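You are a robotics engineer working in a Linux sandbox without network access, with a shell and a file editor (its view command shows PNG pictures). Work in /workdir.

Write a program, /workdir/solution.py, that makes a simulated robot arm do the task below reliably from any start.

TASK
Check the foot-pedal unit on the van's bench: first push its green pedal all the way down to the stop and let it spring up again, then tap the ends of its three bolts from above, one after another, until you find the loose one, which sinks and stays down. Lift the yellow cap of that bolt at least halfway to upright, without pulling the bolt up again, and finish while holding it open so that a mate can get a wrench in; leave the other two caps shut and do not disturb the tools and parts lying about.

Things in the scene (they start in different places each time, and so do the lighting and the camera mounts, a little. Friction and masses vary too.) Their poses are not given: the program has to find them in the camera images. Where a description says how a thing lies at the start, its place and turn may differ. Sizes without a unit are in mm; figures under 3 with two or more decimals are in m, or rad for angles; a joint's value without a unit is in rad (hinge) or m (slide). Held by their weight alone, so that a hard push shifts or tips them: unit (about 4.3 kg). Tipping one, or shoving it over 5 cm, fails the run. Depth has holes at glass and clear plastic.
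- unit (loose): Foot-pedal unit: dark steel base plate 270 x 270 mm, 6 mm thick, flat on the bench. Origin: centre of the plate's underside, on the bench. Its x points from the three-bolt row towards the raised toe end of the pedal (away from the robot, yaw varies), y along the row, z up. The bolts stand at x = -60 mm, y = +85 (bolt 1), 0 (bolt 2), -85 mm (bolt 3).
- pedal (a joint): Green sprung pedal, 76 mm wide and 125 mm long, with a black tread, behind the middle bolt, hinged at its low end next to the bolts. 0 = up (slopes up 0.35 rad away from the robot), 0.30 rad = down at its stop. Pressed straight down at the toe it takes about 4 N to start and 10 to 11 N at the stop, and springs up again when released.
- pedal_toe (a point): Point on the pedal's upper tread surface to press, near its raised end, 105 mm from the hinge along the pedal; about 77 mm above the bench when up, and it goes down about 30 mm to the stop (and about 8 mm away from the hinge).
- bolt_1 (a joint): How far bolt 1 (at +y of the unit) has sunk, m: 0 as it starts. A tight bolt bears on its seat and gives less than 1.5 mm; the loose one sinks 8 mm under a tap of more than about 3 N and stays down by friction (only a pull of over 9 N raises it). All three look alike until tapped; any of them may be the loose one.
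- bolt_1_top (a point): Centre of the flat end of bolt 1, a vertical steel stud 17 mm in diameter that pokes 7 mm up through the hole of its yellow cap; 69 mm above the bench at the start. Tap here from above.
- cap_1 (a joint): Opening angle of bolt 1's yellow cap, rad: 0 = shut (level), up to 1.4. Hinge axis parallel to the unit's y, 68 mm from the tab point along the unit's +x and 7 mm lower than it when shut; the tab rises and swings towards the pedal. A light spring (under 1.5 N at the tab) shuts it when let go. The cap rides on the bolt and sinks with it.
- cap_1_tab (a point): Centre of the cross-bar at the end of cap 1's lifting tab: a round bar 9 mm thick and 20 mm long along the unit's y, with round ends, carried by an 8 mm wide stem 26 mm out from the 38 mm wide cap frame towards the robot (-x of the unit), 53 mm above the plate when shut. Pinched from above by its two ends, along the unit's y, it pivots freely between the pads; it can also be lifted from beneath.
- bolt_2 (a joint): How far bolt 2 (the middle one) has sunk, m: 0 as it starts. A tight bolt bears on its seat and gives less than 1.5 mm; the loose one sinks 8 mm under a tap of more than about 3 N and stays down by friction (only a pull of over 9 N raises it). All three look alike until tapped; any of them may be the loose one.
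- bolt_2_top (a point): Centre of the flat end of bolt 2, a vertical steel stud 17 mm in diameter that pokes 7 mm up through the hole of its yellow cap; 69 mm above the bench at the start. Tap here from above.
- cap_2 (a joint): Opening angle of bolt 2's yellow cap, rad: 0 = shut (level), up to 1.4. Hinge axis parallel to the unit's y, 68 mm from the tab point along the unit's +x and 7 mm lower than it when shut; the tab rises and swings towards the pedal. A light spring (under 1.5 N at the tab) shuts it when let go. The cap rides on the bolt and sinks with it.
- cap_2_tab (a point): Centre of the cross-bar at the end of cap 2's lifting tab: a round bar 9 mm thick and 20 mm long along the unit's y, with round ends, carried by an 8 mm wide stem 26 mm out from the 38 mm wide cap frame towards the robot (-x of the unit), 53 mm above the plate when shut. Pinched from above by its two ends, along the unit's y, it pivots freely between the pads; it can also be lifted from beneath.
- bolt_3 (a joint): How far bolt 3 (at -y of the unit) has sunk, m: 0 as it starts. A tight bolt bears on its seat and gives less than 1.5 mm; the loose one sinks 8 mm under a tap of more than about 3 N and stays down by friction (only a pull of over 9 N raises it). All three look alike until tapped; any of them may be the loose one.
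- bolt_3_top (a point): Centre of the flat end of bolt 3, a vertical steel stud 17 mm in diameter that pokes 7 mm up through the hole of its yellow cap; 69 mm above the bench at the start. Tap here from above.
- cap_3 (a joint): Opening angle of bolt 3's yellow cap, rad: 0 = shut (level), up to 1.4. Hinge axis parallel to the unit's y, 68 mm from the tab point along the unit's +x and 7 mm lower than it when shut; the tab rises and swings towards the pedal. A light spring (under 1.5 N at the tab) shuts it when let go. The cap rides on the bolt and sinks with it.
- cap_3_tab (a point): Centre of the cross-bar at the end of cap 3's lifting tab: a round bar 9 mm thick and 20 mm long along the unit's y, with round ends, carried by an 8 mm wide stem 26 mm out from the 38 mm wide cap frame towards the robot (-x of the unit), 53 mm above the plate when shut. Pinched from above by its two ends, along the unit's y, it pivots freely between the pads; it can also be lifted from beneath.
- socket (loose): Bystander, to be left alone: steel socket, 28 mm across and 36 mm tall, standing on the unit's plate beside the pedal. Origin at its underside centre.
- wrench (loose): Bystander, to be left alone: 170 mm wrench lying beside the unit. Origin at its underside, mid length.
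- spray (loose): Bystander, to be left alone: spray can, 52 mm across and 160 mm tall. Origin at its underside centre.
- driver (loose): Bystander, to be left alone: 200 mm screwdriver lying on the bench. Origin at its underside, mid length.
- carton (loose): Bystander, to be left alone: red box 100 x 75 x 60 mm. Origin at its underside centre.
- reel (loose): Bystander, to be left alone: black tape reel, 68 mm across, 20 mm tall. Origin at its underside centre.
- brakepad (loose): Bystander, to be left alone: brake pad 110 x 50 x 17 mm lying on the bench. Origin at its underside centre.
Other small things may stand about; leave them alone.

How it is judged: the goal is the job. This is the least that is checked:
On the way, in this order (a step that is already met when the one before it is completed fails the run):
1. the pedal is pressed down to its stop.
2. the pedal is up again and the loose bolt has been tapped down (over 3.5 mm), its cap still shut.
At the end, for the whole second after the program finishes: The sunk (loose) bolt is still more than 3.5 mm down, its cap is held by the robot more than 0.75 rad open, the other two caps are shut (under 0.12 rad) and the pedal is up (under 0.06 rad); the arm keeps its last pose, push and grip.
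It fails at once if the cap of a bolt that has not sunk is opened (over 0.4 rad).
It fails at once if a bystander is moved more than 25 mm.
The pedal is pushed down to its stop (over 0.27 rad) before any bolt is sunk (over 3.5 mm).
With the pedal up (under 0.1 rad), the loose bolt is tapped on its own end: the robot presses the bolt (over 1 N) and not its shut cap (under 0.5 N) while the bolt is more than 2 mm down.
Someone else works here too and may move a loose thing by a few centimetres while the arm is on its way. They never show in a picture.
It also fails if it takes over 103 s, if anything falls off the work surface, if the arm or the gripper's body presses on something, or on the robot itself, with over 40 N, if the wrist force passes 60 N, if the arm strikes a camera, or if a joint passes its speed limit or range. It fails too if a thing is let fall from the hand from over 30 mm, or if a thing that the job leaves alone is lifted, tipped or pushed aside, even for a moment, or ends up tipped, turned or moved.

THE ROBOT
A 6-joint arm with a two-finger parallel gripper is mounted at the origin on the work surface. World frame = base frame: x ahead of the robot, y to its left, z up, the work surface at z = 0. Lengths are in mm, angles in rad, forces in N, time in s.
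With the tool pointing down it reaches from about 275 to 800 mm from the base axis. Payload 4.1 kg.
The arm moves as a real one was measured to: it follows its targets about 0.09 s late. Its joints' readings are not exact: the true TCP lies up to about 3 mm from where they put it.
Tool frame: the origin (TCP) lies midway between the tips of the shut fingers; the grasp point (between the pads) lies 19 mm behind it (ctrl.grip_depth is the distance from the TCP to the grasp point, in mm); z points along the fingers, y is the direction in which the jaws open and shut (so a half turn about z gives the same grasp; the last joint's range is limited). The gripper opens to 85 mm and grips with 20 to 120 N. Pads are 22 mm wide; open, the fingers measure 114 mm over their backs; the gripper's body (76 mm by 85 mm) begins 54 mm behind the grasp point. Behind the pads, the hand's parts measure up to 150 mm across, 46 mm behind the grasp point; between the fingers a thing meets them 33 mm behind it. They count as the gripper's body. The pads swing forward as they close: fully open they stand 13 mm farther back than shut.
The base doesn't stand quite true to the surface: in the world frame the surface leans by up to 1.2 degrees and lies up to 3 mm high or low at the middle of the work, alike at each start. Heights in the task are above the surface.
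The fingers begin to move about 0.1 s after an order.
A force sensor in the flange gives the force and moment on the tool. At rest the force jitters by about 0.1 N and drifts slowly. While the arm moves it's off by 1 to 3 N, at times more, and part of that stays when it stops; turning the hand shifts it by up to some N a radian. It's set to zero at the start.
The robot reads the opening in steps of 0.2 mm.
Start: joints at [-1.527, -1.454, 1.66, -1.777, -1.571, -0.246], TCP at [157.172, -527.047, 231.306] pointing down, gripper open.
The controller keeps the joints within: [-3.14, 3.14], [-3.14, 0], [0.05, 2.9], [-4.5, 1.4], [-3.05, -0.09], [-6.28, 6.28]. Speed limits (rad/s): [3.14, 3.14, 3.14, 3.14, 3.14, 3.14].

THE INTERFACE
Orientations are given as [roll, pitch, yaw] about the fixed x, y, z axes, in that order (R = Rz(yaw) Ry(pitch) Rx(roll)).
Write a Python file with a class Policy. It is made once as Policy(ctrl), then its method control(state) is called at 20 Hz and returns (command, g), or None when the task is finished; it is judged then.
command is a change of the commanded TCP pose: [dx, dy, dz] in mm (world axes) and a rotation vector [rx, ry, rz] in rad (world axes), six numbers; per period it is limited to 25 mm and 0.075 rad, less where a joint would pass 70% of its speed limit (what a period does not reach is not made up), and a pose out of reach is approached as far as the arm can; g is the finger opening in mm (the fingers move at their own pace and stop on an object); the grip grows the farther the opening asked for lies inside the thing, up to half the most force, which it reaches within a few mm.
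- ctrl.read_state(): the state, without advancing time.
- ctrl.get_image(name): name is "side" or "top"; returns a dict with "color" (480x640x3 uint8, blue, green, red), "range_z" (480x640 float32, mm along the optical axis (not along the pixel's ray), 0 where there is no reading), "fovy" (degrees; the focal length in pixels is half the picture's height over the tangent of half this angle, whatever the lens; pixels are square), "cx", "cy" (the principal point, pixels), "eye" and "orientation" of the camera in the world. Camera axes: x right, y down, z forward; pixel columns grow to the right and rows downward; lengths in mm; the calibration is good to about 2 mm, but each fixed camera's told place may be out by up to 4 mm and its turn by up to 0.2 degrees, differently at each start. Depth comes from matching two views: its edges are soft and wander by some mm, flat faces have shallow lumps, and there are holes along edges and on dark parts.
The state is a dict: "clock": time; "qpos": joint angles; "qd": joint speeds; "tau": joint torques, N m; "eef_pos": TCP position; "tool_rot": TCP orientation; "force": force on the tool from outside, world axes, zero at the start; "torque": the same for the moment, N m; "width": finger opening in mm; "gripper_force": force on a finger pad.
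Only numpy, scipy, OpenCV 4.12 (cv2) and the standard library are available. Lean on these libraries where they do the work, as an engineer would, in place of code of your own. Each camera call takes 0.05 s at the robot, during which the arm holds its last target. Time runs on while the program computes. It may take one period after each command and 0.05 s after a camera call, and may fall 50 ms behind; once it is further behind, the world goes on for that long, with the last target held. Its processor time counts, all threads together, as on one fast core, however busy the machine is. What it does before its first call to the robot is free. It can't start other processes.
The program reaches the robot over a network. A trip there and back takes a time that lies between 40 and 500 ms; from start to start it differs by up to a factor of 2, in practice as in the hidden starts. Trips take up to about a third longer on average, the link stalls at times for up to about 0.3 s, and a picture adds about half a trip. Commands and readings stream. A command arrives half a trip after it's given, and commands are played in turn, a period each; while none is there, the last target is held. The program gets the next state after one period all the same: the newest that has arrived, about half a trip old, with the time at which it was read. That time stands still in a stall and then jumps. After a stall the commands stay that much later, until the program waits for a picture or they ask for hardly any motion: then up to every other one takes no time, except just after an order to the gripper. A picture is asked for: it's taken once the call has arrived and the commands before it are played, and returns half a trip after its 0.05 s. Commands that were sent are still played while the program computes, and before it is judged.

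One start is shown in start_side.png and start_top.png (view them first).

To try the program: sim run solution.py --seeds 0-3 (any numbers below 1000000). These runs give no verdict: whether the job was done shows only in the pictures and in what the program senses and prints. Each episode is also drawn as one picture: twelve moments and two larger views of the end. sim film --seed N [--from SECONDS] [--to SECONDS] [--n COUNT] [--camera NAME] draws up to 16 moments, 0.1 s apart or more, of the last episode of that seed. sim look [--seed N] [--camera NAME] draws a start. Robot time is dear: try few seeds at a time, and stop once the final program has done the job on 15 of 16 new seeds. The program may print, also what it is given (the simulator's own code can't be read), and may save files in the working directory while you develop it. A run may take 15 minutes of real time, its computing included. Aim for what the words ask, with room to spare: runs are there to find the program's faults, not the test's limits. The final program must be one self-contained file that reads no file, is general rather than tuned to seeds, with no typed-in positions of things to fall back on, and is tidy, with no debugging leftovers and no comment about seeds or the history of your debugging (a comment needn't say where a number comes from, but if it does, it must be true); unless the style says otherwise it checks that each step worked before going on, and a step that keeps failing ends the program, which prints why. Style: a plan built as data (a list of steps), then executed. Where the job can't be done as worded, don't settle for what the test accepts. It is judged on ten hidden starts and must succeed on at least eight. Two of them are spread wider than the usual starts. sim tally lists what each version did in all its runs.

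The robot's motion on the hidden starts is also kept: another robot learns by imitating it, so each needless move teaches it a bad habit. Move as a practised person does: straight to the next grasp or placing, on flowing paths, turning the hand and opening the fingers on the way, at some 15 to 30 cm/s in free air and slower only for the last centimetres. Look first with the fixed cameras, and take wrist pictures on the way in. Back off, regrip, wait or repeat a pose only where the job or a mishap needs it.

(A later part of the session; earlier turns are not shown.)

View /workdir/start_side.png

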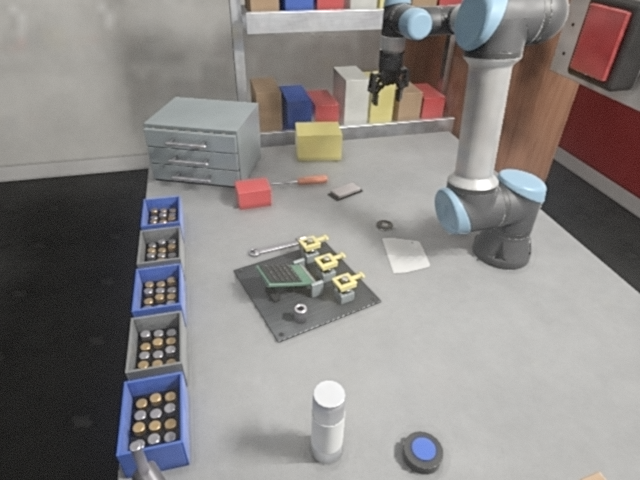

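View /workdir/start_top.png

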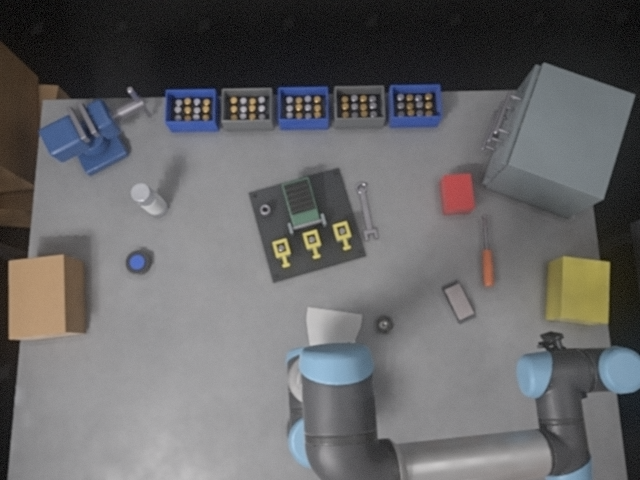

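```bash
cd /workdir; sim run exp1.py --seeds 0; ls data; python3 -c "import matplotlib; print(matplotlib.__version__)"
```

```text
seed 0: stopped at 103.01 s: out of time (103.01 s, 0.1 s of it while the program computed)
  peaks (forces smoothed over 0.04 s; joint_speed as a share of its limit): {'wrist_N': 12.17, 'joint_speed': 0.17}
  printed:
    [ 530.50340651 -153.25581836   -0.57838842] [ 526.50231915 -150.58183428   -0.57534656]
    [ 526.71364927 -150.22751967   -0.57271597]
seed 0 drawn, picture: /workdir/pics/film_5_0.png
1 run
p0_189583.pkl
p1_166657.pkl
p2_176325.pkl
p3_181757.pkl
Traceback (most recent call last):
  File "<string>", line 1, in <module>
    import matplotlib; print(matplotlib.__version__)
    ^^^^^^^^^^^^^^^^^
ModuleNotFoundError: No module named 'matplotlib'
```

View /workdir/pics/film_5_0.png

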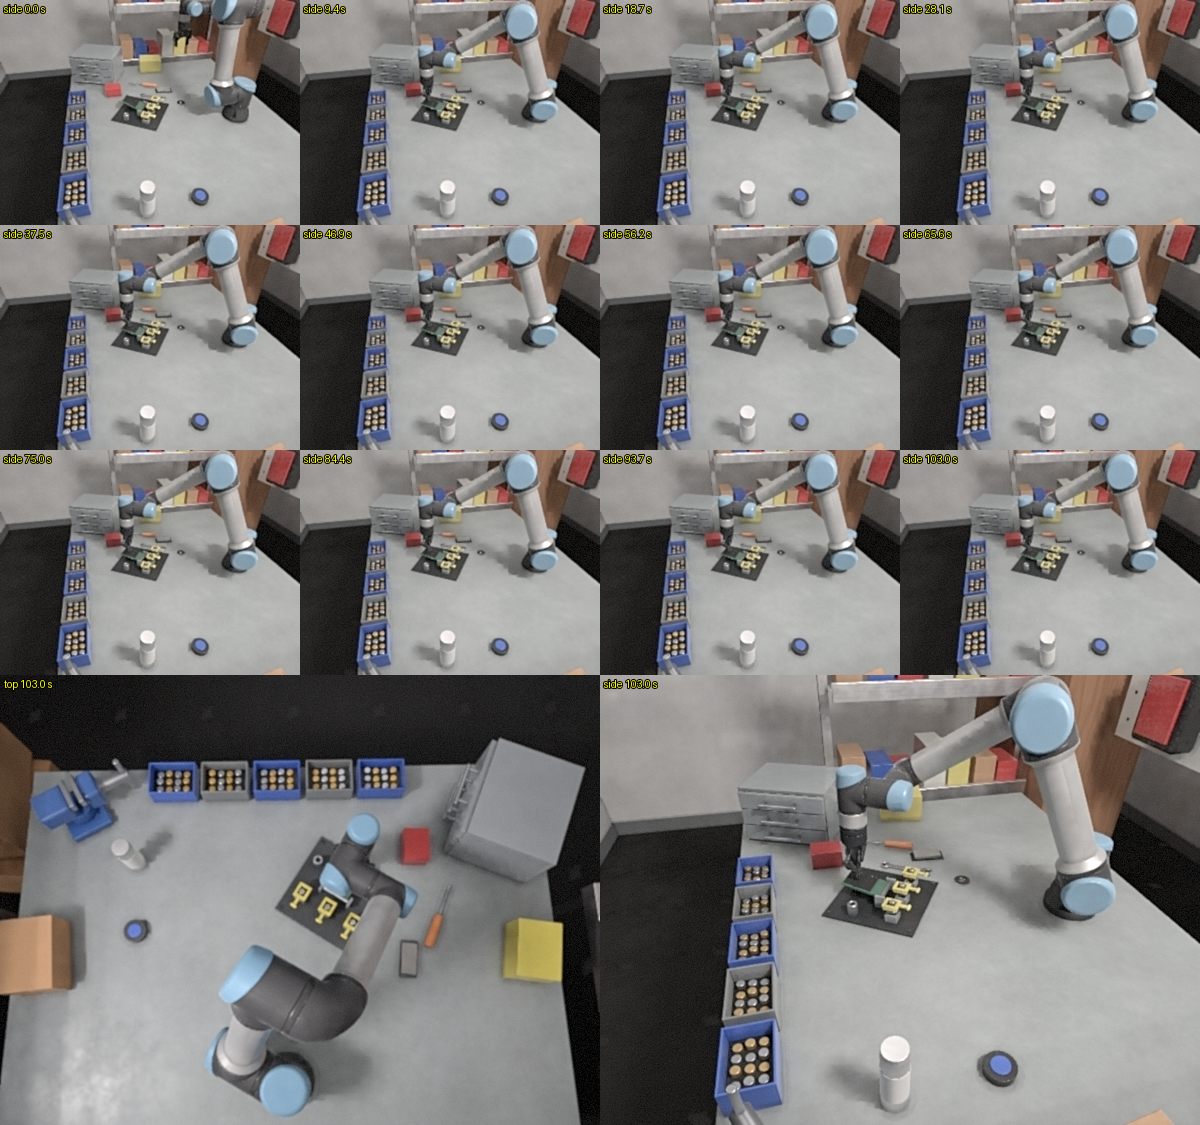

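```bash
cd /workdir; python3 - <<'E'
s=open('exp1_tail.py').read()
s=s.replace("try: return next(s.gen)","try:\n            if st['clock']>50: raise StopIteration\n            return next(s.gen)")
s=s.replace("s.press(5,1.5,9,35)","s.press(5,8,9,35)").replace("s.press(8,2,9,55)","s.press(6,8,9,52)")
s=s.replace("if s.cmd[2]<u.world([-60,y,63])[2]","if s.st['eef_pos'][2]<u.world([-60,y,64])[2]")
open('exp1_tail.py','w').write(s)
E
cat core.py exp1_tail.py > exp1.py; sim run exp1.py --seeds 0
cat > dump.py <<'E'
import pickle,sys,numpy as np
from core import *
log,pics,bench,pose=pickle.load(open(sys.argv[1],'rb'));u=Frame(bench,*pose)
np.set_printoptions(precision=1,suppress=True,floatmode='fixed',linewidth=200)
for i,(tag,st,cmd,g) in enumerate(log):
    if i%int(sys.argv[2])==0 and (len(sys.argv)<4 or any(tag.startswith(a) for a in sys.argv[3:])):
        print(i,tag,'%.2f'%st['clock'],u.local(cmd),u.local(st['eef_pos']),u.axes@st['force'],'%.1f %.1f %.1f'%(g,st['width'],st['gripper_force']))
E
python3 dump.py data/e_*.pkl 2
```

```text
seed 0: ran (41.23 s, 0.15 s of it while the program computed)
  peaks (forces smoothed over 0.04 s; joint_speed as a share of its limit): {'wrist_N': 54.3, 'joint_speed': 0.17}
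  printed:
    [ 530.50340651 -153.25581836   -0.57838842] [ 526.50231915 -150.58183428   -0.57534656]
    [ 526.71364927 -150.22751967   -0.57271597]
    dz -0.8421403872672357
seed 0 drawn, picture: /workdir/pics/film_6_0.png
1 run
0  0.00 [-105.3 -518.2  227.0] [-105.3 -518.2  227.0] [0.0 0.0 0.0] 85.0 85.3 0.0
2 fly 1.13 [-103.4 -513.0  227.0] [-105.3 -518.2  227.0] [ 0.1  0.1 -0.0] 0.0 85.3 0.0
4 fly 1.24 [ -99.3 -501.8  227.0] [-105.3 -518.1  227.0] [-0.1  0.0 -0.0] 0.0 85.3 0.0
6 fly 1.34 [ -92.8 -484.3  227.0] [-105.3 -518.2  227.0] [ 0.2  0.1 -0.2] 0.0 85.3 0.0
8 fly 1.44 [ -84.1 -460.5  226.9] [-105.2 -517.8  227.0] [-0.1 -0.7 -0.1] 0.0 85.3 0.0
10 fly 1.52 [ -74.6 -434.7  226.7] [-104.0 -514.5  227.0] [-0.9 -1.1  0.3] 0.0 79.9 0.0
12 fly 1.63 [ -65.1 -409.0  226.4] [-100.1 -504.0  226.9] [-0.3 -1.0  0.3] 0.0 65.1 0.0
14 fly 1.73 [ -55.6 -383.2  225.9] [ -94.1 -487.8  227.0] [-0.4 -0.2 -0.7] 0.0 50.3 0.0
16 fly 1.84 [ -46.0 -357.4  225.3] [ -85.0 -463.4  226.9] [-1.0 -0.7 -0.5] 0.0 33.5 0.0
18 fly 1.94 [ -36.5 -331.7  224.5] [ -75.5 -437.9  226.8] [-0.1  0.3 -0.5] 0.0 17.5 0.0
20 fly 2.04 [ -27.0 -305.9  223.4] [ -66.0 -412.1  226.5] [-0.4  0.2 -0.8] 0.0 2.0 0.0
22 fly 2.14 [ -17.6 -280.2  222.1] [ -56.5 -386.3  226.0] [-1.7  0.0 -0.4] 0.0 0.0 0.0
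24 fly 2.23 [  -8.1 -254.4  220.4] [ -47.8 -362.7  225.5] [-1.9 -0.4 -0.1] 0.0 0.0 0.0
26 fly 2.34 [   1.4 -228.7  218.4] [ -37.5 -334.8  224.6] [-1.2  0.1 -0.8] 0.0 0.0 0.0
28 fly 2.44 [  10.9 -203.0  215.9] [ -28.0 -309.1  223.5] [-1.9 -0.2 -1.0] 0.0 0.0 0.0
30 fly 2.54 [  20.3 -177.4  212.9] [ -18.5 -283.3  222.2] [-2.7 -1.7 -0.2] 0.0 0.0 0.0
32 fly 2.64 [  29.7 -151.8  209.3] [  -9.0 -257.6  220.6] [-1.5 -0.9 -0.3] 0.0 0.0 0.0
34 fly 2.73 [  39.1 -126.4  204.8] [  -0.4 -234.0  218.8] [-1.8 -0.8 -1.4] 0.0 0.0 0.0
36 fly 2.84 [  48.3 -101.2  199.2] [   9.9 -206.2  216.3] [-2.2 -1.9 -0.4] 0.0 0.0 0.0
38 fly 2.93 [ 57.5 -76.2 192.2] [  18.6 -182.7  213.6] [-2.3 -0.6 -0.0] 0.0 0.0 0.0
40 fly 3.04 [ 66.4 -51.9 183.0] [  28.7 -155.0  209.8] [-2.8 -1.2  0.8] 0.0 0.0 0.0
42 fly 3.14 [ 74.8 -29.0 170.5] [  38.1 -129.6  205.4] [-2.5 -2.7 -0.0] 0.0 0.0 0.0
44 fly 3.24 [ 80.9 -12.2 155.4] [  47.4 -104.3  199.9] [-2.4 -2.2  0.3] 0.0 0.0 0.0
46 fly 3.34 [ 83.9  -3.6 140.4] [ 56.6 -79.3 193.1] [-2.6 -2.9 -0.4] 0.0 0.0 0.0
48 fly 3.43 [ 84.8  -1.2 129.5] [ 64.8 -57.0 185.0] [-3.4 -2.4  0.5] 0.0 0.0 0.0
50 fly 3.53 [ 84.8  -0.9 125.0] [ 73.2 -33.9 173.2] [-2.7 -1.1 -0.9] 0.0 0.0 0.0
52 hover 4.75 [ 84.8  -0.9 125.0] [ 84.8  -0.9 125.0] [-3.5 -2.4  0.3] 0.0 0.0 0.0
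54 hover 4.85 [ 84.8  -0.9 125.0] [ 84.8  -0.9 125.0] [-3.5 -2.4 -0.1] 0.0 0.0 0.0
56 ped 5.49 [ 83.9  -0.8 121.4] [ 84.8  -1.0 125.0] [-3.5 -2.2  0.1] 0.0 0.0 0.0
58 ped 5.58 [ 81.7  -0.5 112.6] [ 84.8  -1.0 125.0] [-3.6 -2.2 -0.4] 0.0 0.0 0.0
60 ped 5.69 [ 79.7  -0.2 103.2] [ 84.8  -1.0 125.0] [-3.7 -2.4 -0.0] 0.0 0.0 0.0
62 ped 5.79 [78.3 -0.0 93.7] [ 84.8  -0.9 124.8] [-3.3 -2.4  0.5] 0.0 0.0 0.0
64 ped 5.89 [78.0 -0.0 88.0] [ 83.9  -0.8 121.2] [-2.6 -2.8  0.8] 0.0 0.0 0.0
66 ped 5.99 [78.4 -0.0 85.6] [ 81.9  -0.5 113.0] [-3.3 -1.5  0.2] 0.0 0.0 0.0
68 ped 6.08 [78.9 -0.0 83.2] [ 80.0  -0.3 104.3] [-3.7 -1.7 -0.9] 0.0 0.0 0.0
70 ped 6.18 [79.3 -0.0 80.8] [78.5 -0.1 95.0] [-3.1 -2.5 -0.0] 0.0 0.0 0.0
72 ped 6.28 [79.8 -0.0 78.4] [78.0 -0.0 88.9] [-3.7 -2.7 -0.9] 0.0 0.0 0.0
74 ped 6.39 [80.2 -0.0 76.0] [78.4 -0.0 85.9] [-2.8 -2.6  0.0] 0.0 0.0 0.0
76 ped 6.49 [80.7 -0.0 73.6] [78.9 -0.0 83.5] [-3.4 -2.5 -0.0] 0.0 0.0 0.0
78 ped 6.59 [81.1 -0.0 71.2] [79.3 -0.0 81.1] [-3.4 -2.5 -0.1] 0.0 0.0 0.0
80 ped 6.69 [81.6 -0.0 68.9] [79.8 -0.0 78.7] [-3.2 -1.9  0.0] 0.0 0.0 0.0
82 ped 6.78 [82.0 -0.0 66.5] [80.2 -0.0 76.5] [-3.9 -2.7 -0.1] 0.0 0.0 0.0
84 ped 6.89 [82.5 -0.0 64.1] [80.9  0.0 74.3] [-3.7 -2.5  5.1] 0.0 -0.0 2.2
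86 ped 6.98 [82.9 -0.0 61.7] [81.5 -0.0 72.3] [-2.5 -2.5  5.8] 0.0 -0.0 2.5
88 ped 7.08 [83.4  0.0 59.3] [82.2 -0.0 70.1] [-0.3 -2.3  6.5] 0.0 -0.0 2.8
90 ped 7.18 [83.8 -0.0 56.9] [82.9 -0.0 67.9] [ 0.7 -2.0  7.9] 0.0 -0.0 3.1
92 ped2 7.28 [84.0 -0.0 56.0] [83.5 -0.0 65.8] [ 3.0 -1.6  8.3] 0.0 -0.0 3.4
94 ped2 7.38 [84.0 -0.0 56.0] [84.0 -0.0 63.6] [ 3.4 -2.0  8.7] 0.0 -0.0 3.6
96 ped2 7.49 [84.0 -0.0 56.0] [84.6 -0.0 61.1] [ 3.3 -2.0  9.4] 0.0 -0.0 3.9
98 ped2 7.58 [84.0 -0.0 56.0] [85.1 -0.0 59.1] [ 4.5 -1.4  9.4] 0.0 -0.0 4.2
100 ped2 7.68 [84.0 -0.0 56.0] [85.4 -0.0 57.6] [ 3.2 -1.7  9.4] 0.0 -0.0 4.3
102 ped2 7.78 [84.0  0.0 55.8] [85.4 -0.0 57.4] [ 3.4 -1.4  9.0] 0.0 -0.0 4.3
104 ped2 7.88 [84.0  0.0 55.3] [85.4 -0.0 57.4] [ 3.4 -1.8  9.5] 0.0 -0.0 4.3
106 ped2 7.99 [84.0  0.0 54.8] [85.4 -0.0 57.4] [ 3.4 -1.6  9.3] 0.0 -0.0 4.3
108 ped2 8.09 [84.0  0.0 54.3] [85.4 -0.0 57.5] [ 3.2 -1.3  9.5] 0.0 -0.0 4.3
110 ped2 8.18 [84.0  0.0 53.8] [85.4 -0.0 57.3] [ 3.6 -1.6  9.6] 0.0 -0.0 4.3
112 ped2 8.28 [84.0  0.0 53.3] [85.5 -0.0 56.9] [ 4.0 -1.6  9.8] 0.0 -0.0 4.4
114 ped2 8.38 [84.0  0.0 52.8] [85.5 -0.0 56.5] [ 4.2 -1.9 10.4] 0.0 -0.0 4.5
116 ped2 8.49 [84.0  0.0 52.3] [85.6 -0.0 56.0] [ 4.3 -1.9 10.2] 0.0 -0.0 4.5
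118 ped2 8.59 [84.0  0.0 51.8] [85.6 -0.0 55.5] [ 5.1 -1.9 10.5] 0.0 -0.0 4.6
120 ped2 8.68 [84.0  0.0 51.3] [85.5 -0.0 55.0] [ 4.2 -2.2 10.2] 0.0 -0.0 4.6
122 ped2 8.78 [84.0  0.0 50.8] [85.6 -0.0 54.5] [ 5.1 -1.8 10.5] 0.0 -0.0 4.7
124 ped2 8.88 [84.0  0.0 50.3] [85.7 -0.0 54.1] [ 5.3 -2.0 10.6] 0.0 -0.0 4.8
126 ped2 8.98 [84.0  0.0 49.8] [85.7 -0.0 53.7] [ 5.8 -2.4 11.3] 0.0 -0.0 4.9
128 ped2 9.07 [84.0  0.0 49.3] [85.7 -0.0 53.2] [ 4.2 -2.9 10.8] 0.0 -0.0 4.9
130 ped2 9.19 [84.0  0.0 48.8] [85.7 -0.0 52.6] [ 5.7 -2.9 11.3] 0.0 -0.0 5.0
132 ped2 9.29 [84.0  0.0 48.3] [85.8 -0.0 52.1] [ 6.4 -2.4 11.4] 0.0 -0.0 5.1
134 ped2 9.38 [84.0  0.0 47.8] [85.8 -0.0 51.7] [ 6.8 -1.9 11.4] 0.0 -0.0 5.1
136 ped2 9.48 [84.0  0.0 47.3] [85.9 -0.0 51.3] [ 7.4 -2.3 11.5] 0.0 -0.0 5.2
138 ped2 9.59 [84.0  0.0 46.8] [86.0 -0.0 50.8] [ 5.2 -2.4 12.2] 0.0 -0.0 5.2
140 ped2 9.69 [84.0  0.1 46.3] [85.9 -0.0 50.2] [ 7.0 -2.6 11.6] 0.0 -0.0 5.3
142 ped2 9.79 [84.0  0.1 45.8] [85.9 -0.0 49.8] [ 7.3 -2.8 11.7] 0.0 -0.0 5.4
144 ped2 9.88 [84.0  0.1 45.3] [86.0 -0.0 49.4] [ 8.1 -3.0 11.9] 0.0 -0.0 5.4
146 ped2 9.99 [83.9  0.1 44.8] [86.0 -0.0 48.9] [ 8.3 -3.0 12.4] 0.0 -0.0 5.5
148 ped2 10.08 [83.9  0.1 44.3] [86.1 -0.0 48.4] [ 8.6 -2.4 12.4] 0.0 -0.0 5.6
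150 ped2 10.18 [83.9  0.1 43.8] [86.1 -0.0 48.0] [ 9.4 -2.4 12.6] 0.0 -0.0 5.7
152 ped2 10.28 [83.9  0.1 43.3] [86.0 -0.0 47.5] [ 8.5 -2.9 12.6] 0.0 -0.0 5.7
154 ped2 10.38 [83.9  0.1 42.8] [86.1 -0.0 47.0] [ 8.5 -2.7 12.7] 0.0 -0.0 5.8
156 ped2 10.48 [83.9  0.1 42.3] [86.2 -0.1 46.5] [ 9.1 -2.1 12.7] 0.0 -0.0 5.9
158 ped2 10.58 [83.9  0.1 41.8] [86.2 -0.0 46.0] [ 9.4 -2.3 12.8] 0.0 -0.0 5.9
160 ped2 10.68 [83.9  0.1 41.3] [86.2 -0.0 45.6] [ 8.7 -2.3 15.6] 0.0 -0.0 7.3
162 ped2 10.79 [83.9  0.1 40.8] [86.4 -0.0 45.4] [ 5.6 -2.9 21.3] 0.0 -0.0 10.2
164 ped2 10.88 [83.9  0.1 40.8] [86.4 -0.0 45.2] [ 3.0 -3.0 26.3] 0.0 -0.0 12.5
166 ped2 10.99 [83.9  0.1 40.8] [86.5 -0.0 45.1] [-0.1 -3.3 31.0] 0.0 -0.0 15.3
168 ped2 11.07 [83.9  0.1 40.8] [86.5 -0.0 44.9] [-2.5 -3.8 35.1] 0.0 -0.0 17.5
170 ped2 11.18 [83.9  0.1 40.8] [86.6  0.0 44.7] [-5.2 -4.3 40.2] 0.0 -0.0 20.2
172 ped2 11.29 [83.9  0.1 40.8] [86.6  0.0 44.7] [-5.7 -4.6 40.2] 0.0 -0.0 20.3
174 up 11.96 [83.5  0.1 44.6] [86.6  0.0 44.7] [-5.5 -4.4 40.3] 0.0 -0.0 20.2
176 up 12.06 [82.7  0.1 52.3] [86.6 -0.0 44.7] [-5.4 -4.3 40.3] 0.0 -0.0 20.2
178 up 12.14 [81.8  0.1 60.1] [86.6  0.0 44.7] [-5.6 -4.4 40.1] 0.0 -0.0 20.2
180 up 12.25 [81.0  0.0 67.9] [86.6  0.0 44.8] [-4.4 -4.1 38.4] 0.0 -0.0 19.3
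182 up 12.35 [80.1  0.0 75.7] [86.0 -0.0 46.3] [ 9.4 -1.8 10.9] 0.0 -0.0 5.8
184 up 12.45 [79.3  0.0 83.4] [84.6  0.0 51.9] [ 4.1 -2.4 10.2] 0.0 -0.0 4.9
186 up 12.54 [78.4  0.0 91.2] [83.3  0.0 58.6] [ 0.1 -2.1  8.2] 0.0 -0.0 3.9
188 up 12.66 [78.0 -0.0 95.0] [81.4  0.0 66.9] [-6.5 -2.7  4.3] 0.0 -0.0 2.7
190 mv 12.75 [76.1  1.2 97.9] [80.0  0.1 73.4] [-8.7 -2.8  2.4] 0.0 -0.0 1.9
192 mv 12.85 [ 67.4   6.5 101.3] [79.5  0.0 81.2] [-3.3 -2.8 -0.1] 0.0 0.0 0.0
194 mv 12.95 [ 52.6  15.6 103.6] [78.7  0.0 88.9] [-2.7 -3.2  0.1] 0.0 0.0 0.0
196 mv 13.05 [ 35.8  26.0 104.5] [78.3  0.0 94.2] [-2.6 -2.6  0.0] 0.0 0.0 0.0
198 mv 13.16 [ 18.9  36.4 104.4] [76.4  1.0 97.3] [-2.1 -2.9 -0.3] 0.0 0.0 0.0
200 mv 13.25 [  2.1  46.7 103.3] [ 70.0   4.9 100.3] [-2.3 -3.5 -0.7] 0.0 0.0 0.0
202 mv 13.36 [-14.7  57.1 101.2] [ 55.8  13.7 103.0] [-2.2 -2.8 -0.0] 0.0 0.0 0.0
204 mv 13.46 [-31.3  67.3  97.6] [ 39.3  23.9 104.3] [-3.5 -2.6  0.5] 0.0 0.0 0.0
206 mv 13.55 [-47.1  77.0  91.8] [ 23.9  33.4 104.5] [-3.3 -2.4 -0.4] 0.0 0.0 0.0
208 mv 13.66 [-57.2  83.3  83.9] [  5.6  44.7 103.6] [-3.0 -2.8 -0.1] 0.0 0.0 0.0
210 mv 13.75 [-59.9  85.0  77.2] [ -9.8  54.2 101.9] [-3.0 -2.2  0.1] 0.0 0.0 0.0
212 tap85 14.42 [-60.0  85.0  76.0] [-60.0  85.0  76.0] [-3.4 -2.5  0.3] 0.0 0.0 0.0
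214 tap85 14.52 [-60.0  85.0  76.0] [-60.0  85.0  76.0] [-3.5 -2.9  0.1] 0.0 0.0 0.0
216 tap85 14.62 [-60.0  85.0  76.0] [-60.0  85.0  76.0] [-3.2 -2.8  0.2] 0.0 0.0 0.0
218 tap85 14.71 [-60.0  85.0  75.7] [-60.0  85.0  76.0] [-3.1 -2.8  0.1] 0.0 0.0 0.0
220 tap85 14.82 [-60.0  85.0  75.1] [-60.0  85.0  76.0] [-3.3 -2.9 -0.0] 0.0 0.0 0.0
222 tap85 14.91 [-60.0  85.0  74.5] [-60.0  85.0  76.0] [-3.4 -2.8  0.1] 0.0 0.0 0.0
224 tap85 15.00 [-60.0  85.0  73.9] [-60.0  85.0  76.0] [-3.3 -2.9  0.0] 0.0 0.0 0.0
226 tap85 15.12 [-60.0  85.0  73.3] [-60.0  85.0  75.7] [-3.3 -2.9  0.2] 0.0 0.0 0.0
228 tap85 15.22 [-60.0  85.0  72.7] [-60.0  85.0  75.1] [-3.3 -3.0  0.2] 0.0 0.0 0.0
230 tap85 15.32 [-60.0  85.0  72.1] [-60.0  85.0  74.5] [-3.0 -3.1  0.3] 0.0 0.0 0.0
232 tap85 15.41 [-60.0  85.0  71.5] [-60.0  85.0  74.0] [-3.1 -3.2  0.2] 0.0 0.0 0.0
234 tap85 15.51 [-60.0  85.0  70.9] [-60.0  85.0  73.4] [-3.3 -3.3 -0.1] 0.0 0.0 0.0
236 tap85 15.61 [-60.0  85.0  70.3] [-60.0  85.0  72.8] [-3.0 -3.2 -0.1] 0.0 0.0 0.0
238 tap85 15.71 [-60.0  85.0  69.7] [-60.0  85.0  72.2] [-2.7 -2.2  0.2] 0.0 0.0 0.0
240 tap85 15.82 [-60.0  85.0  69.1] [-60.0  85.0  71.6] [-3.0 -2.6 -0.1] 0.0 0.0 0.0
242 tap85 15.91 [-60.0  85.0  68.5] [-60.0  85.0  71.0] [-3.6 -2.2 -0.3] 0.0 0.0 0.0
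244 tap85 16.01 [-60.0  85.0  67.9] [-60.0  85.0  70.4] [-3.5 -2.2  0.1] 0.0 0.0 0.0
246 tap85 16.11 [-60.0  85.0  67.3] [-60.0  85.0  69.8] [-3.4 -2.4 -0.2] 0.0 0.0 0.0
248 tap85 16.22 [-60.0  85.0  66.7] [-60.0  85.0  69.2] [-3.4 -2.4  0.1] 0.0 0.0 0.0
250 tap85 16.32 [-60.0  85.1  66.1] [-60.0  85.1  68.7] [-5.9 -3.1  5.8] 0.0 0.0 3.0
252 tap85 16.40 [-60.0  85.1  65.8] [-59.9  85.1  68.5] [-10.6  -5.0  14.5] 0.0 0.0 7.2
254 tap85 16.52 [-60.0  85.1  65.8] [-59.8  85.1  68.3] [-15.9  -6.2  25.4] 0.0 0.0 12.5
256 tap85 16.61 [-60.0  85.1  65.8] [-59.8  85.2  68.2] [-19.9  -7.4  33.2] 0.0 0.0 16.7
258 tap85 16.71 [-60.0  85.1  65.8] [-59.5  85.2  68.1] [-19.5  -6.9  36.2] 0.0 0.0 18.1
260 tap85 16.81 [-60.0  85.1  65.8] [-59.3  85.3  68.0] [-21.0  -7.1  41.1] 0.0 0.0 20.8
262 mv 16.91 [-60.0  84.9  66.8] [-59.3  85.3  67.9] [-20.5  -7.2  41.4] 0.0 0.0 20.8
264 mv 17.01 [-60.0  81.0  72.3] [-59.3  85.3  68.0] [-20.5  -7.2  41.1] 0.0 0.0 20.7
266 mv 17.12 [-60.0  69.8  79.5] [-59.3  85.3  68.0] [-20.5  -7.2  41.1] 0.0 0.0 20.7
268 mv 17.21 [-60.0  52.6  86.5] [-59.3  85.3  67.9] [-20.4  -7.1  41.0] 0.0 0.0 20.7
270 mv 17.32 [-60.0  34.0  90.9] [-59.5  85.0  68.5] [-5.2  0.4  8.2] 0.0 -0.0 4.4
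272 mv 17.41 [-60.0  16.1  91.4] [-60.1  81.7  71.4] [-2.7 -2.0 -1.4] 0.0 0.0 0.0
274 mv 17.51 [-60.0   5.0  87.1] [-60.1  72.0  78.0] [-2.8 -2.0 -1.5] 0.0 0.0 0.0
276 mv 17.61 [-60.0   0.4  79.8] [-59.9  56.1  85.0] [-3.9 -1.2 -0.5] 0.0 0.0 0.0
278 mv 17.71 [-60.0   0.0  76.0] [-59.8  37.8  90.0] [-4.1 -2.3  0.2] 0.0 0.0 0.0
280 tap0 18.36 [-60.0   0.0  76.0] [-60.0  -0.0  76.0] [-3.1 -2.3 -0.1] 0.0 0.0 0.0
282 tap0 18.47 [-60.0   0.0  76.0] [-60.0  -0.0  76.0] [-2.9 -2.5 -0.4] 0.0 0.0 0.0
284 tap0 18.57 [-60.0   0.0  76.0] [-60.0  -0.0  76.0] [-3.1 -2.4 -0.1] 0.0 0.0 0.0
286 tap0 18.66 [-60.0   0.0  75.4] [-60.0   0.0  76.0] [-2.8 -2.3 -0.5] 0.0 0.0 0.0
288 tap0 18.76 [-60.0   0.0  74.8] [-60.0  -0.0  76.0] [-3.1 -2.4 -0.2] 0.0 0.0 0.0
290 tap0 18.85 [-60.0   0.0  74.2] [-60.0  -0.0  76.0] [-2.9 -2.5 -0.1] 0.0 0.0 0.0
292 tap0 18.96 [-60.0   0.0  73.6] [-60.0  -0.0  76.0] [-2.9 -2.5  0.0] 0.0 0.0 0.0
294 tap0 19.07 [-60.0   0.0  73.0] [-60.0  -0.0  75.4] [-2.9 -2.6 -0.3] 0.0 0.0 0.0
296 tap0 19.16 [-60.0   0.0  72.4] [-60.0   0.0  75.0] [-3.0 -2.4 -0.0] 0.0 0.0 0.0
298 tap0 19.27 [-60.0   0.0  71.8] [-60.0   0.0  74.3] [-3.2 -2.2 -0.3] 0.0 0.0 0.0
300 tap0 19.37 [-60.0   0.0  71.2] [-60.0   0.0  73.7] [-3.4 -2.9 -0.6] 0.0 0.0 0.0
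302 tap0 19.46 [-60.0   0.0  70.6] [-60.0   0.0  73.2] [-3.3 -2.4 -0.2] 0.0 0.0 0.0
304 tap0 19.57 [-60.0   0.0  70.0] [-60.0   0.0  72.5] [-2.8 -2.2  0.1] 0.0 0.0 0.0
306 tap0 19.66 [-60.0   0.0  69.4] [-60.0   0.0  72.0] [-3.5 -1.7  0.2] 0.0 0.0 0.0
308 tap0 19.76 [-60.0   0.0  68.8] [-60.0   0.0  71.4] [-3.1 -2.0  0.0] 0.0 0.0 0.0
310 tap0 19.87 [-60.0   0.0  68.2] [-60.0   0.0  70.7] [-3.0 -2.6  0.1] 0.0 0.0 0.0
312 tap0 19.97 [-60.0   0.0  67.6] [-60.0   0.0  70.1] [-3.0 -2.3  0.5] 0.0 0.0 0.0
314 tap0 20.07 [-60.0   0.0  67.0] [-60.0   0.0  69.5] [-3.0 -1.9  0.2] 0.0 0.0 0.0
316 tap0 20.16 [-60.0   0.1  66.4] [-60.0   0.0  69.0] [-3.1 -1.9  0.4] 0.0 0.0 0.1
318 tap0 20.27 [-60.0   0.1  65.8] [-60.0   0.0  68.5] [-7.5 -2.6  9.2] 0.0 0.0 4.6
320 tap0 20.37 [-60.0   0.1  65.8] [-59.9   0.1  68.3] [-12.8  -3.9  19.9] 0.0 0.0 9.8
322 tap0 20.47 [-60.0   0.1  65.8] [-59.8   0.1  68.1] [-17.8  -4.6  29.6] 0.0 0.0 14.8
324 tap0 20.57 [-60.0   0.1  65.8] [-59.7   0.1  67.9] [-23.0  -5.2  39.7] 0.0 0.0 19.9
326 tap0 20.66 [-60.0   0.1  65.8] [-59.7   0.1  67.7] [-27.4  -5.7  47.8] 0.0 0.0 24.1
328 tap0 20.76 [-60.0   0.1  65.8] [-59.4   0.1  67.7] [-22.9  -4.7  44.1] 0.0 0.0 22.0
330 mv 20.86 [-60.0  -1.2  69.2] [-59.4   0.1  67.7] [-23.2  -4.9  44.5] 0.0 0.0 22.1
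332 mv 20.97 [-60.0  -8.7  75.8] [-59.4   0.1  67.7] [-23.3  -4.8  44.3] 0.0 0.0 22.1
334 mv 21.07 [-60.0 -23.4  83.2] [-59.4   0.1  67.7] [-23.4  -4.8  44.4] 0.0 0.0 22.1
336 mv 21.16 [-60.0 -41.6  89.1] [-59.4   0.1  67.8] [-21.6  -4.5  40.3] 0.0 0.0 20.1
338 mv 21.26 [-60.0 -60.5  91.8] [-59.8  -0.7  69.0] [-2.5 -1.4 -0.7] 0.0 0.0 0.0
340 mv 21.36 [-60.0 -75.4  89.7] [-60.1  -6.5  74.0] [-3.2 -1.3  0.7] 0.0 0.0 0.0
342 mv 21.47 [-60.0 -83.0  83.7] [-60.0 -20.4  81.7] [-3.1 -2.5 -0.7] 0.0 0.0 0.0
344 mv 21.57 [-60.0 -85.0  77.2] [-59.8 -37.9  87.9] [-3.2 -1.5 -0.7] 0.0 0.0 0.0
346 tap-85 22.22 [-60.0 -85.0  76.0] [-60.0 -85.0  76.0] [-3.3 -2.4  0.1] 0.0 0.0 0.0
348 tap-85 22.32 [-60.0 -85.0  76.0] [-60.0 -85.0  76.0] [-3.5 -2.4  0.0] 0.0 0.0 0.0
350 tap-85 22.43 [-60.0 -85.0  76.0] [-60.0 -85.0  76.0] [-3.2 -2.1  0.3] 0.0 0.0 0.0
352 tap-85 22.52 [-60.0 -85.0  75.7] [-60.0 -85.0  76.0] [-3.4 -2.4 -0.1] 0.0 0.0 0.0
354 tap-85 22.63 [-60.0 -85.0  75.1] [-60.0 -85.0  76.0] [-3.4 -2.3 -0.2] 0.0 0.0 0.0
356 tap-85 22.73 [-60.0 -85.0  74.5] [-60.0 -85.0  76.0] [-3.8 -2.1  0.1] 0.0 0.0 0.0
358 tap-85 22.83 [-60.0 -85.0  73.9] [-60.0 -85.0  76.0] [-3.4 -2.1  0.4] 0.0 0.0 0.0
360 tap-85 22.93 [-60.0 -85.0  73.3] [-60.0 -85.0  75.8] [-3.7 -2.1 -0.0] 0.0 0.0 0.0
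362 tap-85 23.03 [-60.0 -85.0  72.7] [-60.0 -85.0  75.2] [-3.3 -2.9  0.3] 0.0 0.0 0.0
364 tap-85 23.12 [-60.0 -85.0  72.1] [-60.0 -85.0  74.6] [-3.2 -3.0  0.6] 0.0 0.0 0.0
366 tap-85 23.23 [-60.0 -85.0  71.5] [-60.0 -85.0  74.0] [-3.9 -2.5  0.2] 0.0 0.0 0.0
368 tap-85 23.32 [-60.0 -85.0  70.9] [-60.0 -85.0  73.4] [-3.5 -2.6 -0.0] 0.0 0.0 0.0
370 tap-85 23.43 [-60.0 -85.0  70.3] [-60.0 -85.0  72.8] [-3.1 -2.4  0.1] 0.0 0.0 0.0
372 tap-85 23.52 [-60.0 -85.0  69.7] [-60.0 -85.0  72.3] [-3.7 -2.3  0.2] 0.0 0.0 0.0
374 tap-85 23.62 [-60.0 -85.0  69.1] [-60.0 -85.0  71.6] [-2.9 -2.8 -0.3] 0.0 0.0 0.0
376 tap-85 23.73 [-60.0 -85.0  68.5] [-60.0 -85.0  71.0] [-3.2 -3.1  0.2] 0.0 0.0 0.0
378 tap-85 23.82 [-60.0 -85.0  67.9] [-60.0 -85.0  70.4] [-2.9 -2.6  0.2] 0.0 0.0 0.0
380 tap-85 23.93 [-60.0 -85.0  67.3] [-60.0 -85.0  69.8] [-3.0 -2.5 -0.4] 0.0 0.0 0.0
382 tap-85 24.02 [-60.0 -85.0  66.7] [-60.0 -85.0  69.2] [-3.3 -2.4 -0.5] 0.0 0.0 0.0
384 tap-85 24.13 [-60.0 -84.9  66.1] [-60.0 -85.0  68.7] [-4.2 -2.4  2.2] 0.0 0.0 1.4
386 tap-85 24.23 [-60.0 -84.9  65.5] [-60.0 -85.0  68.1] [-3.8 -2.3  2.9] 0.0 0.0 1.4
388 tap-85 24.33 [-60.1 -84.9  64.9] [-60.0 -85.0  67.5] [-3.7 -2.9  2.8] 0.0 0.0 1.4
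390 tap-85 24.43 [-60.1 -84.9  64.3] [-60.0 -85.0  66.9] [-3.6 -2.9  3.0] 0.0 0.0 1.4
392 tap-85 24.52 [-60.1 -84.9  63.7] [-60.0 -85.0  66.3] [-4.4 -2.9  2.9] 0.0 0.0 1.4
394 tap-85 24.62 [-60.1 -84.9  63.1] [-60.0 -85.0  65.7] [-4.1 -2.4  3.1] 0.0 0.0 1.4
396 tap-85 24.73 [-60.1 -84.9  62.5] [-60.0 -85.0  65.1] [-5.4 -2.8  3.1] 0.0 0.0 1.4
398 tap-85 24.83 [-60.1 -84.9  61.9] [-60.0 -85.0  64.5] [-5.0 -2.5  3.0] 0.0 0.0 1.4
400 tap-85 24.93 [-60.1 -84.9  61.3] [-60.0 -85.0  64.0] [-5.0 -2.7  2.9] 0.0 0.0 1.4
402 tap-85 25.03 [-60.1 -84.9  60.7] [-60.0 -85.0  63.3] [-4.5 -2.6  2.7] 0.0 0.0 1.4
404 tap-85 25.13 [-60.1 -84.9  60.1] [-60.0 -85.0  62.8] [-4.4 -2.6  2.6] 0.0 0.0 1.4
406 tap-85 25.23 [-60.1 -84.9  59.5] [-60.0 -85.0  62.1] [-4.1 -3.0  2.5] 0.0 0.0 1.4
408 tap-85 25.33 [-60.1 -84.9  58.9] [-60.0 -85.0  61.6] [-4.7 -2.7  2.4] 0.0 0.0 1.4
410 tap-85 25.43 [-60.1 -84.9  58.3] [-60.0 -84.9  61.0] [-4.2 -2.5  2.9] 0.0 0.0 1.4
412 tap-85 25.53 [-60.1 -84.9  58.0] [-59.9 -85.0  60.7] [-11.7  -2.5  18.1] 0.0 0.0 8.9
414 tap-85 25.63 [-60.1 -84.9  58.0] [-59.8 -85.0  60.5] [-17.8  -2.4  30.3] 0.0 0.0 15.1
416 tap-85 25.73 [-60.1 -84.9  58.0] [-59.7 -85.0  60.3] [-23.4  -2.3  42.5] 0.0 0.0 21.0
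418 tap-85 25.82 [-60.1 -84.9  58.0] [-59.3 -85.1  60.2] [-23.1  -3.0  46.9] 0.0 0.0 23.2
420 tap-85 25.92 [-60.1 -84.9  58.0] [-59.1 -85.1  60.1] [-23.7  -2.9  50.6] 0.0 0.0 25.3
422 pre 26.59 [-60.1 -84.9  59.1] [-59.0 -85.1  60.2] [-23.7  -3.4  50.6] 40.0 0.0 25.1
424 pre 26.68 [-61.7 -84.9  66.1] [-59.0 -85.1  60.2] [-23.6  -3.1  50.5] 40.0 0.0 25.1
426 pre 26.78 [-68.0 -85.0  73.3] [-59.0 -85.1  60.2] [-23.4  -3.2  50.7] 40.0 0.0 25.1
428 pre 26.88 [-77.1 -85.0  76.4] [-59.0 -85.2  60.2] [-23.8  -3.2  50.6] 40.0 0.0 25.1
430 pre 26.92 [-86.7 -85.0  75.3] [-59.1 -85.2  60.2] [-21.7  -3.1  45.7] 40.0 0.0 22.7
432 pre 26.92 [-95.2 -85.0  70.7] [-59.1 -85.2  60.2] [-21.7  -3.1  45.7] 40.0 0.0 22.7
434 pre 27.19 [-101.5  -85.0   63.3] [-66.7 -85.0  72.2] [-4.4 -2.5  1.2] 40.0 32.0 0.0
436 pre 27.29 [-105.3  -85.0   54.4] [-67.8 -84.9  73.4] [-2.9 -1.9 -0.6] 40.0 40.0 0.0
438 pre 27.38 [-106.9  -85.0   45.2] [-69.7 -85.0  74.1] [-1.7 -2.2 -0.9] 40.0 40.0 0.0
440 pre 27.48 [-107.0  -85.0   41.2] [-77.6 -85.0  76.1] [-3.3 -2.4  0.7] 40.0 40.0 0.0
442 pre 28.87 [-107.0  -85.0   41.2] [-107.0  -85.0   41.2] [-3.1 -2.0  0.2] 40.0 40.0 0.0
444 pre 28.98 [-107.0  -85.0   41.2] [-107.0  -85.0   41.2] [-3.3 -2.2 -0.0] 40.0 40.0 0.0
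446 pre 29.07 [-107.0  -85.0   41.2] [-107.0  -85.0   41.2] [-3.1 -2.6  0.2] 40.0 40.0 0.0
448 close 29.17 [-107.0  -85.0   41.2] [-107.0  -85.0   41.2] [-3.1 -2.5 -0.0] 31.7 40.0 0.0
450 close 29.27 [-107.0  -85.0   41.2] [-107.0  -85.0   41.2] [-3.0 -2.4  0.1] 31.4 40.0 0.0
452 close 29.37 [-107.0  -85.0   41.2] [-107.0  -85.0   41.2] [-3.1 -2.3  0.2] 31.1 40.0 0.0
454 close 29.48 [-107.0  -85.0   41.2] [-107.0  -85.0   41.2] [-3.0 -2.2  0.1] 30.8 40.0 0.0
456 close 29.57 [-107.0  -85.0   41.2] [-107.0  -85.0   41.2] [-3.2 -2.5 -0.0] 30.5 32.1 0.0
458 close 29.67 [-107.0  -85.0   41.2] [-107.0  -85.0   41.2] [-3.1 -2.3 -0.1] 30.2 31.5 0.0
460 close 29.77 [-107.0  -85.0   41.2] [-107.0  -85.0   41.2] [-3.3 -2.3  0.1] 29.9 31.1 0.0
462 close 29.88 [-107.0  -85.0   41.2] [-107.0  -85.0   41.2] [-3.3 -2.1  0.1] 29.6 30.8 0.0
464 close 29.97 [-107.0  -85.0   41.2] [-107.0  -85.0   41.2] [-3.2 -2.0  0.2] 29.3 30.6 0.0
466 close 30.07 [-107.0  -85.0   41.2] [-107.0  -85.0   41.2] [-3.1 -2.4 -0.0] 29.0 30.3 0.0
468 close 30.15 [-107.0  -85.0   41.2] [-107.0  -85.0   41.2] [-3.2 -2.5  0.2] 28.7 30.1 0.0
470 close 30.15 [-107.0  -85.0   41.2] [-107.0  -85.0   41.2] [-3.2 -2.5  0.2] 28.4 30.1 0.0
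472 close 30.38 [-107.0  -85.0   41.2] [-107.0  -85.0   41.2] [-3.1 -2.2  0.1] 28.1 29.4 0.0
474 close 30.48 [-107.0  -85.0   41.2] [-107.0  -85.0   41.2] [-3.2 -2.4 -0.1] 27.8 29.1 0.0
476 close 30.57 [-107.0  -85.0   41.2] [-107.0  -85.0   41.2] [-3.2 -2.3  0.1] 27.5 29.1 0.0
478 close 30.67 [-107.0  -85.0   41.2] [-107.0  -85.0   41.2] [-3.0 -2.3  0.2] 27.2 28.9 0.0
480 close 30.77 [-107.0  -85.0   41.2] [-107.0  -85.0   41.2] [-3.0 -2.0  0.0] 26.9 28.6 0.0
482 close 30.86 [-107.0  -85.0   41.2] [-107.0  -85.0   41.2] [-3.2 -2.3  0.1] 26.6 28.4 0.0
484 close 30.97 [-107.0  -85.0   41.2] [-107.0  -85.0   41.2] [-3.1 -2.2 -0.1] 26.3 28.1 0.0
486 close 31.07 [-107.0  -85.0   41.2] [-107.0  -85.0   41.2] [-3.0 -2.2  0.3] 26.0 27.7 0.0
488 close 31.18 [-107.0  -85.0   41.2] [-107.0  -85.0   41.2] [-3.2 -2.0  0.1] 25.7 27.4 0.0
490 close 31.27 [-107.0  -85.0   41.2] [-107.0  -85.0   41.2] [-3.1 -2.2 -0.0] 25.4 27.0 0.0
492 close 31.37 [-107.0  -85.0   41.2] [-107.0  -85.0   41.2] [-3.1 -2.3  0.2] 25.1 26.9 0.0
494 close 31.48 [-107.0  -85.0   41.2] [-107.0  -85.0   41.2] [-3.1 -2.2  0.2] 24.8 26.5 0.0
496 close 31.57 [-107.0  -85.0   41.2] [-107.0  -85.0   41.2] [-3.1 -2.6  0.2] 24.5 26.2 0.0
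498 close 31.68 [-107.0  -85.0   41.2] [-107.0  -85.0   41.2] [-3.2 -2.3  0.2] 24.2 25.8 0.0
500 close 31.76 [-107.0  -85.0   41.2] [-107.0  -85.0   41.2] [-3.3 -2.3  0.2] 23.9 25.7 0.0
502 close 31.88 [-107.0  -85.0   41.2] [-107.0  -85.0   41.2] [-3.0 -2.3  0.3] 23.6 25.3 0.0
504 close 31.97 [-107.0  -85.0   41.2] [-107.0  -85.0   41.2] [-3.1 -2.8  0.2] 23.3 25.0 0.2
506 close 32.07 [-107.0  -85.0   41.2] [-107.0  -85.0   41.2] [-3.1 -3.0  0.2] 23.0 24.7 0.4
508 close 32.17 [-107.0  -85.0   41.2] [-107.0  -85.1   41.2] [-3.3 -3.4  0.5] 22.7 24.5 0.7
510 close 32.27 [-107.0  -85.0   41.2] [-107.0  -85.2   41.2] [-3.5 -4.3  0.6] 22.4 24.1 0.9
512 close 32.38 [-107.0  -85.0   41.2] [-107.0  -85.2   41.2] [-3.6 -4.7  0.6] 22.1 23.8 1.2
514 close 32.48 [-107.0  -85.1   41.2] [-107.0  -85.2   41.2] [-3.6 -5.2  0.8] 21.8 23.5 1.5
516 close 32.57 [-107.0  -85.2   41.2] [-107.0  -85.3   41.2] [-3.8 -5.8  0.8] 21.5 23.3 1.8
518 close 32.67 [-107.0  -85.4   41.2] [-107.0  -85.3   41.2] [-3.5 -6.4  0.7] 21.2 23.0 2.1
520 close 32.77 [-107.0  -85.5   41.2] [-107.0  -85.4   41.2] [-3.6 -7.0  0.7] 20.9 22.6 2.4
522 close 32.87 [-107.0  -85.8   41.2] [-107.0  -85.5   41.2] [-3.9 -7.5  1.2] 20.6 22.3 2.6
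524 close 32.98 [-107.0  -86.0   41.2] [-107.0  -85.6   41.2] [-4.4 -8.1  1.3] 20.3 22.1 2.8
526 close 33.07 [-107.0  -86.3   41.2] [-107.0  -85.7   41.2] [-4.4 -8.3  1.3] 20.0 21.8 2.9
528 close 33.17 [-107.0  -86.6   41.2] [-107.0  -85.8   41.2] [-4.2 -8.3  1.4] 19.7 21.4 3.0
530 close 33.27 [-107.0  -86.8   41.2] [-107.0  -86.0   41.2] [-4.0 -8.0  1.3] 19.4 21.1 2.9
532 close 33.38 [-107.0  -87.1   41.2] [-107.0  -86.2   41.2] [-4.3 -7.7  1.6] 19.1 20.9 2.8
534 close 33.47 [-107.0  -87.3   41.2] [-107.0  -86.3   41.2] [-4.4 -7.9  1.8] 18.8 20.6 2.7
536 close 33.56 [-107.0  -87.6   41.2] [-107.0  -86.6   41.2] [-4.0 -7.2  1.4] 18.5 20.2 2.5
538 close 33.67 [-107.0  -87.8   41.2] [-107.0  -86.8   41.2] [-4.0 -6.8  1.4] 18.2 19.9 2.2
540 close 33.77 [-107.0  -87.9   41.2] [-107.0  -87.0   41.2] [-4.0 -5.9  1.2] 17.9 19.6 1.9
542 close 33.87 [-107.0  -88.1   41.2] [-107.0  -87.2   41.2] [-4.3 -5.6  1.4] 17.6 19.4 2.1
544 close 33.98 [-107.0  -88.2   41.2] [-107.0  -87.4   41.2] [-3.9 -4.7  1.3] 17.3 19.0 3.5
546 close 34.08 [-107.0  -88.2   41.2] [-107.0  -87.6   41.2] [-4.2 -3.3  1.5] 17.0 18.7 5.3
548 close 34.17 [-107.0  -88.2   41.2] [-107.0  -87.7   41.2] [-4.1 -2.3  2.1] 16.9 18.5 7.4
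550 close 34.27 [-107.0  -88.2   41.2] [-107.0  -87.8   41.2] [-3.9 -1.3  1.9] 16.9 18.4 9.7
552 close 34.38 [-107.0  -88.2   41.2] [-107.0  -87.9   41.2] [-3.8 -0.5  1.8] 16.9 18.0 12.3
554 close 34.48 [-107.0  -88.2   41.2] [-107.0  -88.0   41.2] [-4.0  0.0  2.1] 16.9 17.9 15.0
556 close 34.57 [-107.0  -88.2   41.2] [-107.0  -88.0   41.2] [-3.9  0.2  2.4] 16.9 17.5 17.8
558 lift 34.67 [-107.0  -88.2   41.2] [-107.0  -88.0   41.2] [-4.0  0.5  2.5] 16.9 17.3 21.0
560 lift 34.77 [-107.0  -88.2   41.3] [-107.0  -88.0   41.2] [-4.1  0.5  2.2] 16.9 17.3 21.0
562 lift 34.87 [-106.9  -88.2   41.9] [-107.0  -88.0   41.2] [-4.0  0.4  2.4] 16.9 17.3 21.0
564 lift 34.97 [-106.8  -88.2   42.8] [-107.0  -88.0   41.2] [-3.9  0.5  2.4] 16.9 17.3 21.0
566 lift 35.08 [-106.7  -88.2   43.9] [-107.0  -88.0   41.2] [-4.1  0.3  2.5] 16.9 17.3 21.0
568 lift 35.17 [-106.4  -88.2   45.4] [-107.0  -88.0   41.2] [-4.3  0.5  2.2] 16.9 17.3 21.0
570 lift 35.27 [-106.1  -88.2   47.1] [-107.0  -88.0   41.4] [-3.9  0.2  1.2] 16.9 17.3 21.0
572 lift 35.37 [-105.7  -88.2   49.1] [-107.0  -88.0   41.8] [-2.9  0.5 -0.2] 16.9 17.3 20.9
574 lift 35.48 [-105.2  -88.2   51.2] [-106.9  -88.0   42.7] [-3.5 -0.0 -0.9] 16.9 17.3 20.9
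576 lift 35.57 [-104.5  -88.2   53.6] [-106.8  -88.0   43.7] [-3.1 -0.1 -0.8] 16.9 17.3 20.9
578 lift 35.67 [-103.8  -88.2   56.1] [-106.6  -88.0   45.3] [-3.0  0.3 -1.2] 16.9 17.3 20.9
580 lift 35.77 [-102.8  -88.2   58.7] [-106.3  -88.0   47.0] [-3.5  0.3 -1.3] 16.9 17.3 20.9
582 lift 35.88 [-101.7  -88.2   61.4] [-105.9  -88.0   48.9] [-4.3 -0.4 -1.4] 16.9 17.3 20.9
584 lift 35.97 [-100.5  -88.2   64.1] [-105.4  -88.0   50.8] [-4.0  0.2 -0.7] 16.9 17.3 20.9
586 lift 36.07 [-99.0 -88.2  66.9] [-104.8  -88.0   53.2] [-4.0  0.9 -0.9] 16.9 17.3 20.9
588 lift 36.17 [-97.4 -88.2  69.6] [-104.0  -88.0   55.8] [-4.3  0.6 -1.0] 16.9 17.3 20.9
590 lift 36.27 [-95.7 -88.2  72.4] [-103.1  -88.0   58.4] [-5.0  0.8 -1.5] 16.9 17.3 20.9
592 lift 36.38 [-93.8 -88.2  75.0] [-102.1  -88.0   61.0] [-5.7 -0.3 -1.3] 16.9 17.3 20.9
594 lift 36.47 [-91.8 -88.2  77.6] [-101.0  -88.0   63.5] [-5.0  0.4 -2.0] 16.9 17.3 20.9
596 lift 36.58 [-89.7 -88.2  80.0] [-99.4 -88.0  66.5] [-4.5  0.4 -1.9] 16.9 17.3 20.9
598 lift 36.67 [-87.5 -88.2  82.4] [-97.9 -88.0  69.1] [-4.8 -0.1 -2.4] 16.9 17.3 20.9
600 lift 36.76 [-85.2 -88.2  84.6] [-96.3 -88.0  71.6] [-4.2 -0.2 -2.4] 16.9 17.3 20.8
602 lift 36.87 [-82.9 -88.2  86.6] [-94.3 -88.0  74.5] [-3.8  0.1 -2.1] 16.9 17.3 20.8
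604 lift 36.97 [-80.6 -88.2  88.4] [-92.3 -88.0  77.1] [-4.0  0.2 -2.3] 16.9 17.3 20.8
606 lift 37.07 [-78.3 -88.2  90.1] [-90.2 -88.0  79.5] [-3.7 -0.1 -2.6] 16.9 17.3 20.8
608 lift 37.17 [-76.0 -88.2  91.6] [-87.8 -88.0  82.1] [-4.1 -0.5 -1.7] 16.9 17.3 20.8
610 lift 37.27 [-73.9 -88.2  92.9] [-85.5 -88.0  84.2] [-4.6 -0.8 -1.1] 16.9 17.3 20.8
612 lift 37.37 [-71.9 -88.2  94.1] [-83.4 -88.0  86.1] [-4.4 -0.1 -1.1] 16.9 17.3 20.8
614 lift 37.47 [-70.0 -88.2  95.1] [-81.1 -88.0  88.0] [-5.3 -0.0 -0.7] 16.9 17.3 20.8
616 lift 37.58 [-68.3 -88.2  95.9] [-78.7 -88.0  89.8] [-5.1 -0.7 -0.9] 16.9 17.3 20.8
618 lift 37.67 [-66.8 -88.2  96.6] [-76.4 -88.0  91.3] [-6.2 -0.9  0.4] 16.9 17.3 20.8
620 lift 37.77 [-65.6 -88.2  97.1] [-74.4 -88.0  92.6] [-5.5 -1.1 -0.2] 16.9 17.3 20.8
622 lift 37.88 [-64.7 -88.2  97.5] [-72.3 -88.0  93.9] [-6.2 -0.6  0.8] 16.9 17.3 20.8
624 lift 37.98 [-64.0 -88.2  97.8] [-70.4 -88.0  94.9] [-6.1 -0.2  0.3] 16.9 17.3 20.8
626 lift 38.08 [-63.6 -88.2  97.9] [-68.7 -88.0  95.8] [-7.1 -0.3  1.2] 16.9 17.3 20.8
628 lift 38.17 [-63.6 -88.2  97.9] [-67.2 -88.0  96.4] [-5.8 -0.8  0.8] 16.9 17.3 20.8
630 lift 38.26 [-63.6 -88.2  97.9] [-66.1 -88.0  96.9] [-6.2 -0.3  1.8] 16.9 17.3 20.9
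632 lift 38.37 [-63.6 -88.2  97.9] [-65.0 -88.0  97.4] [-6.2 -0.2  3.3] 16.9 17.3 20.9
634 lift 38.47 [-63.6 -88.2  97.9] [-64.3 -88.0  97.7] [-6.1 -0.3  2.3] 16.9 17.3 20.9
636 lift 38.57 [-63.6 -88.2  97.9] [-63.9 -88.0  97.8] [-5.5  0.1  1.1] 16.9 17.3 20.8
```

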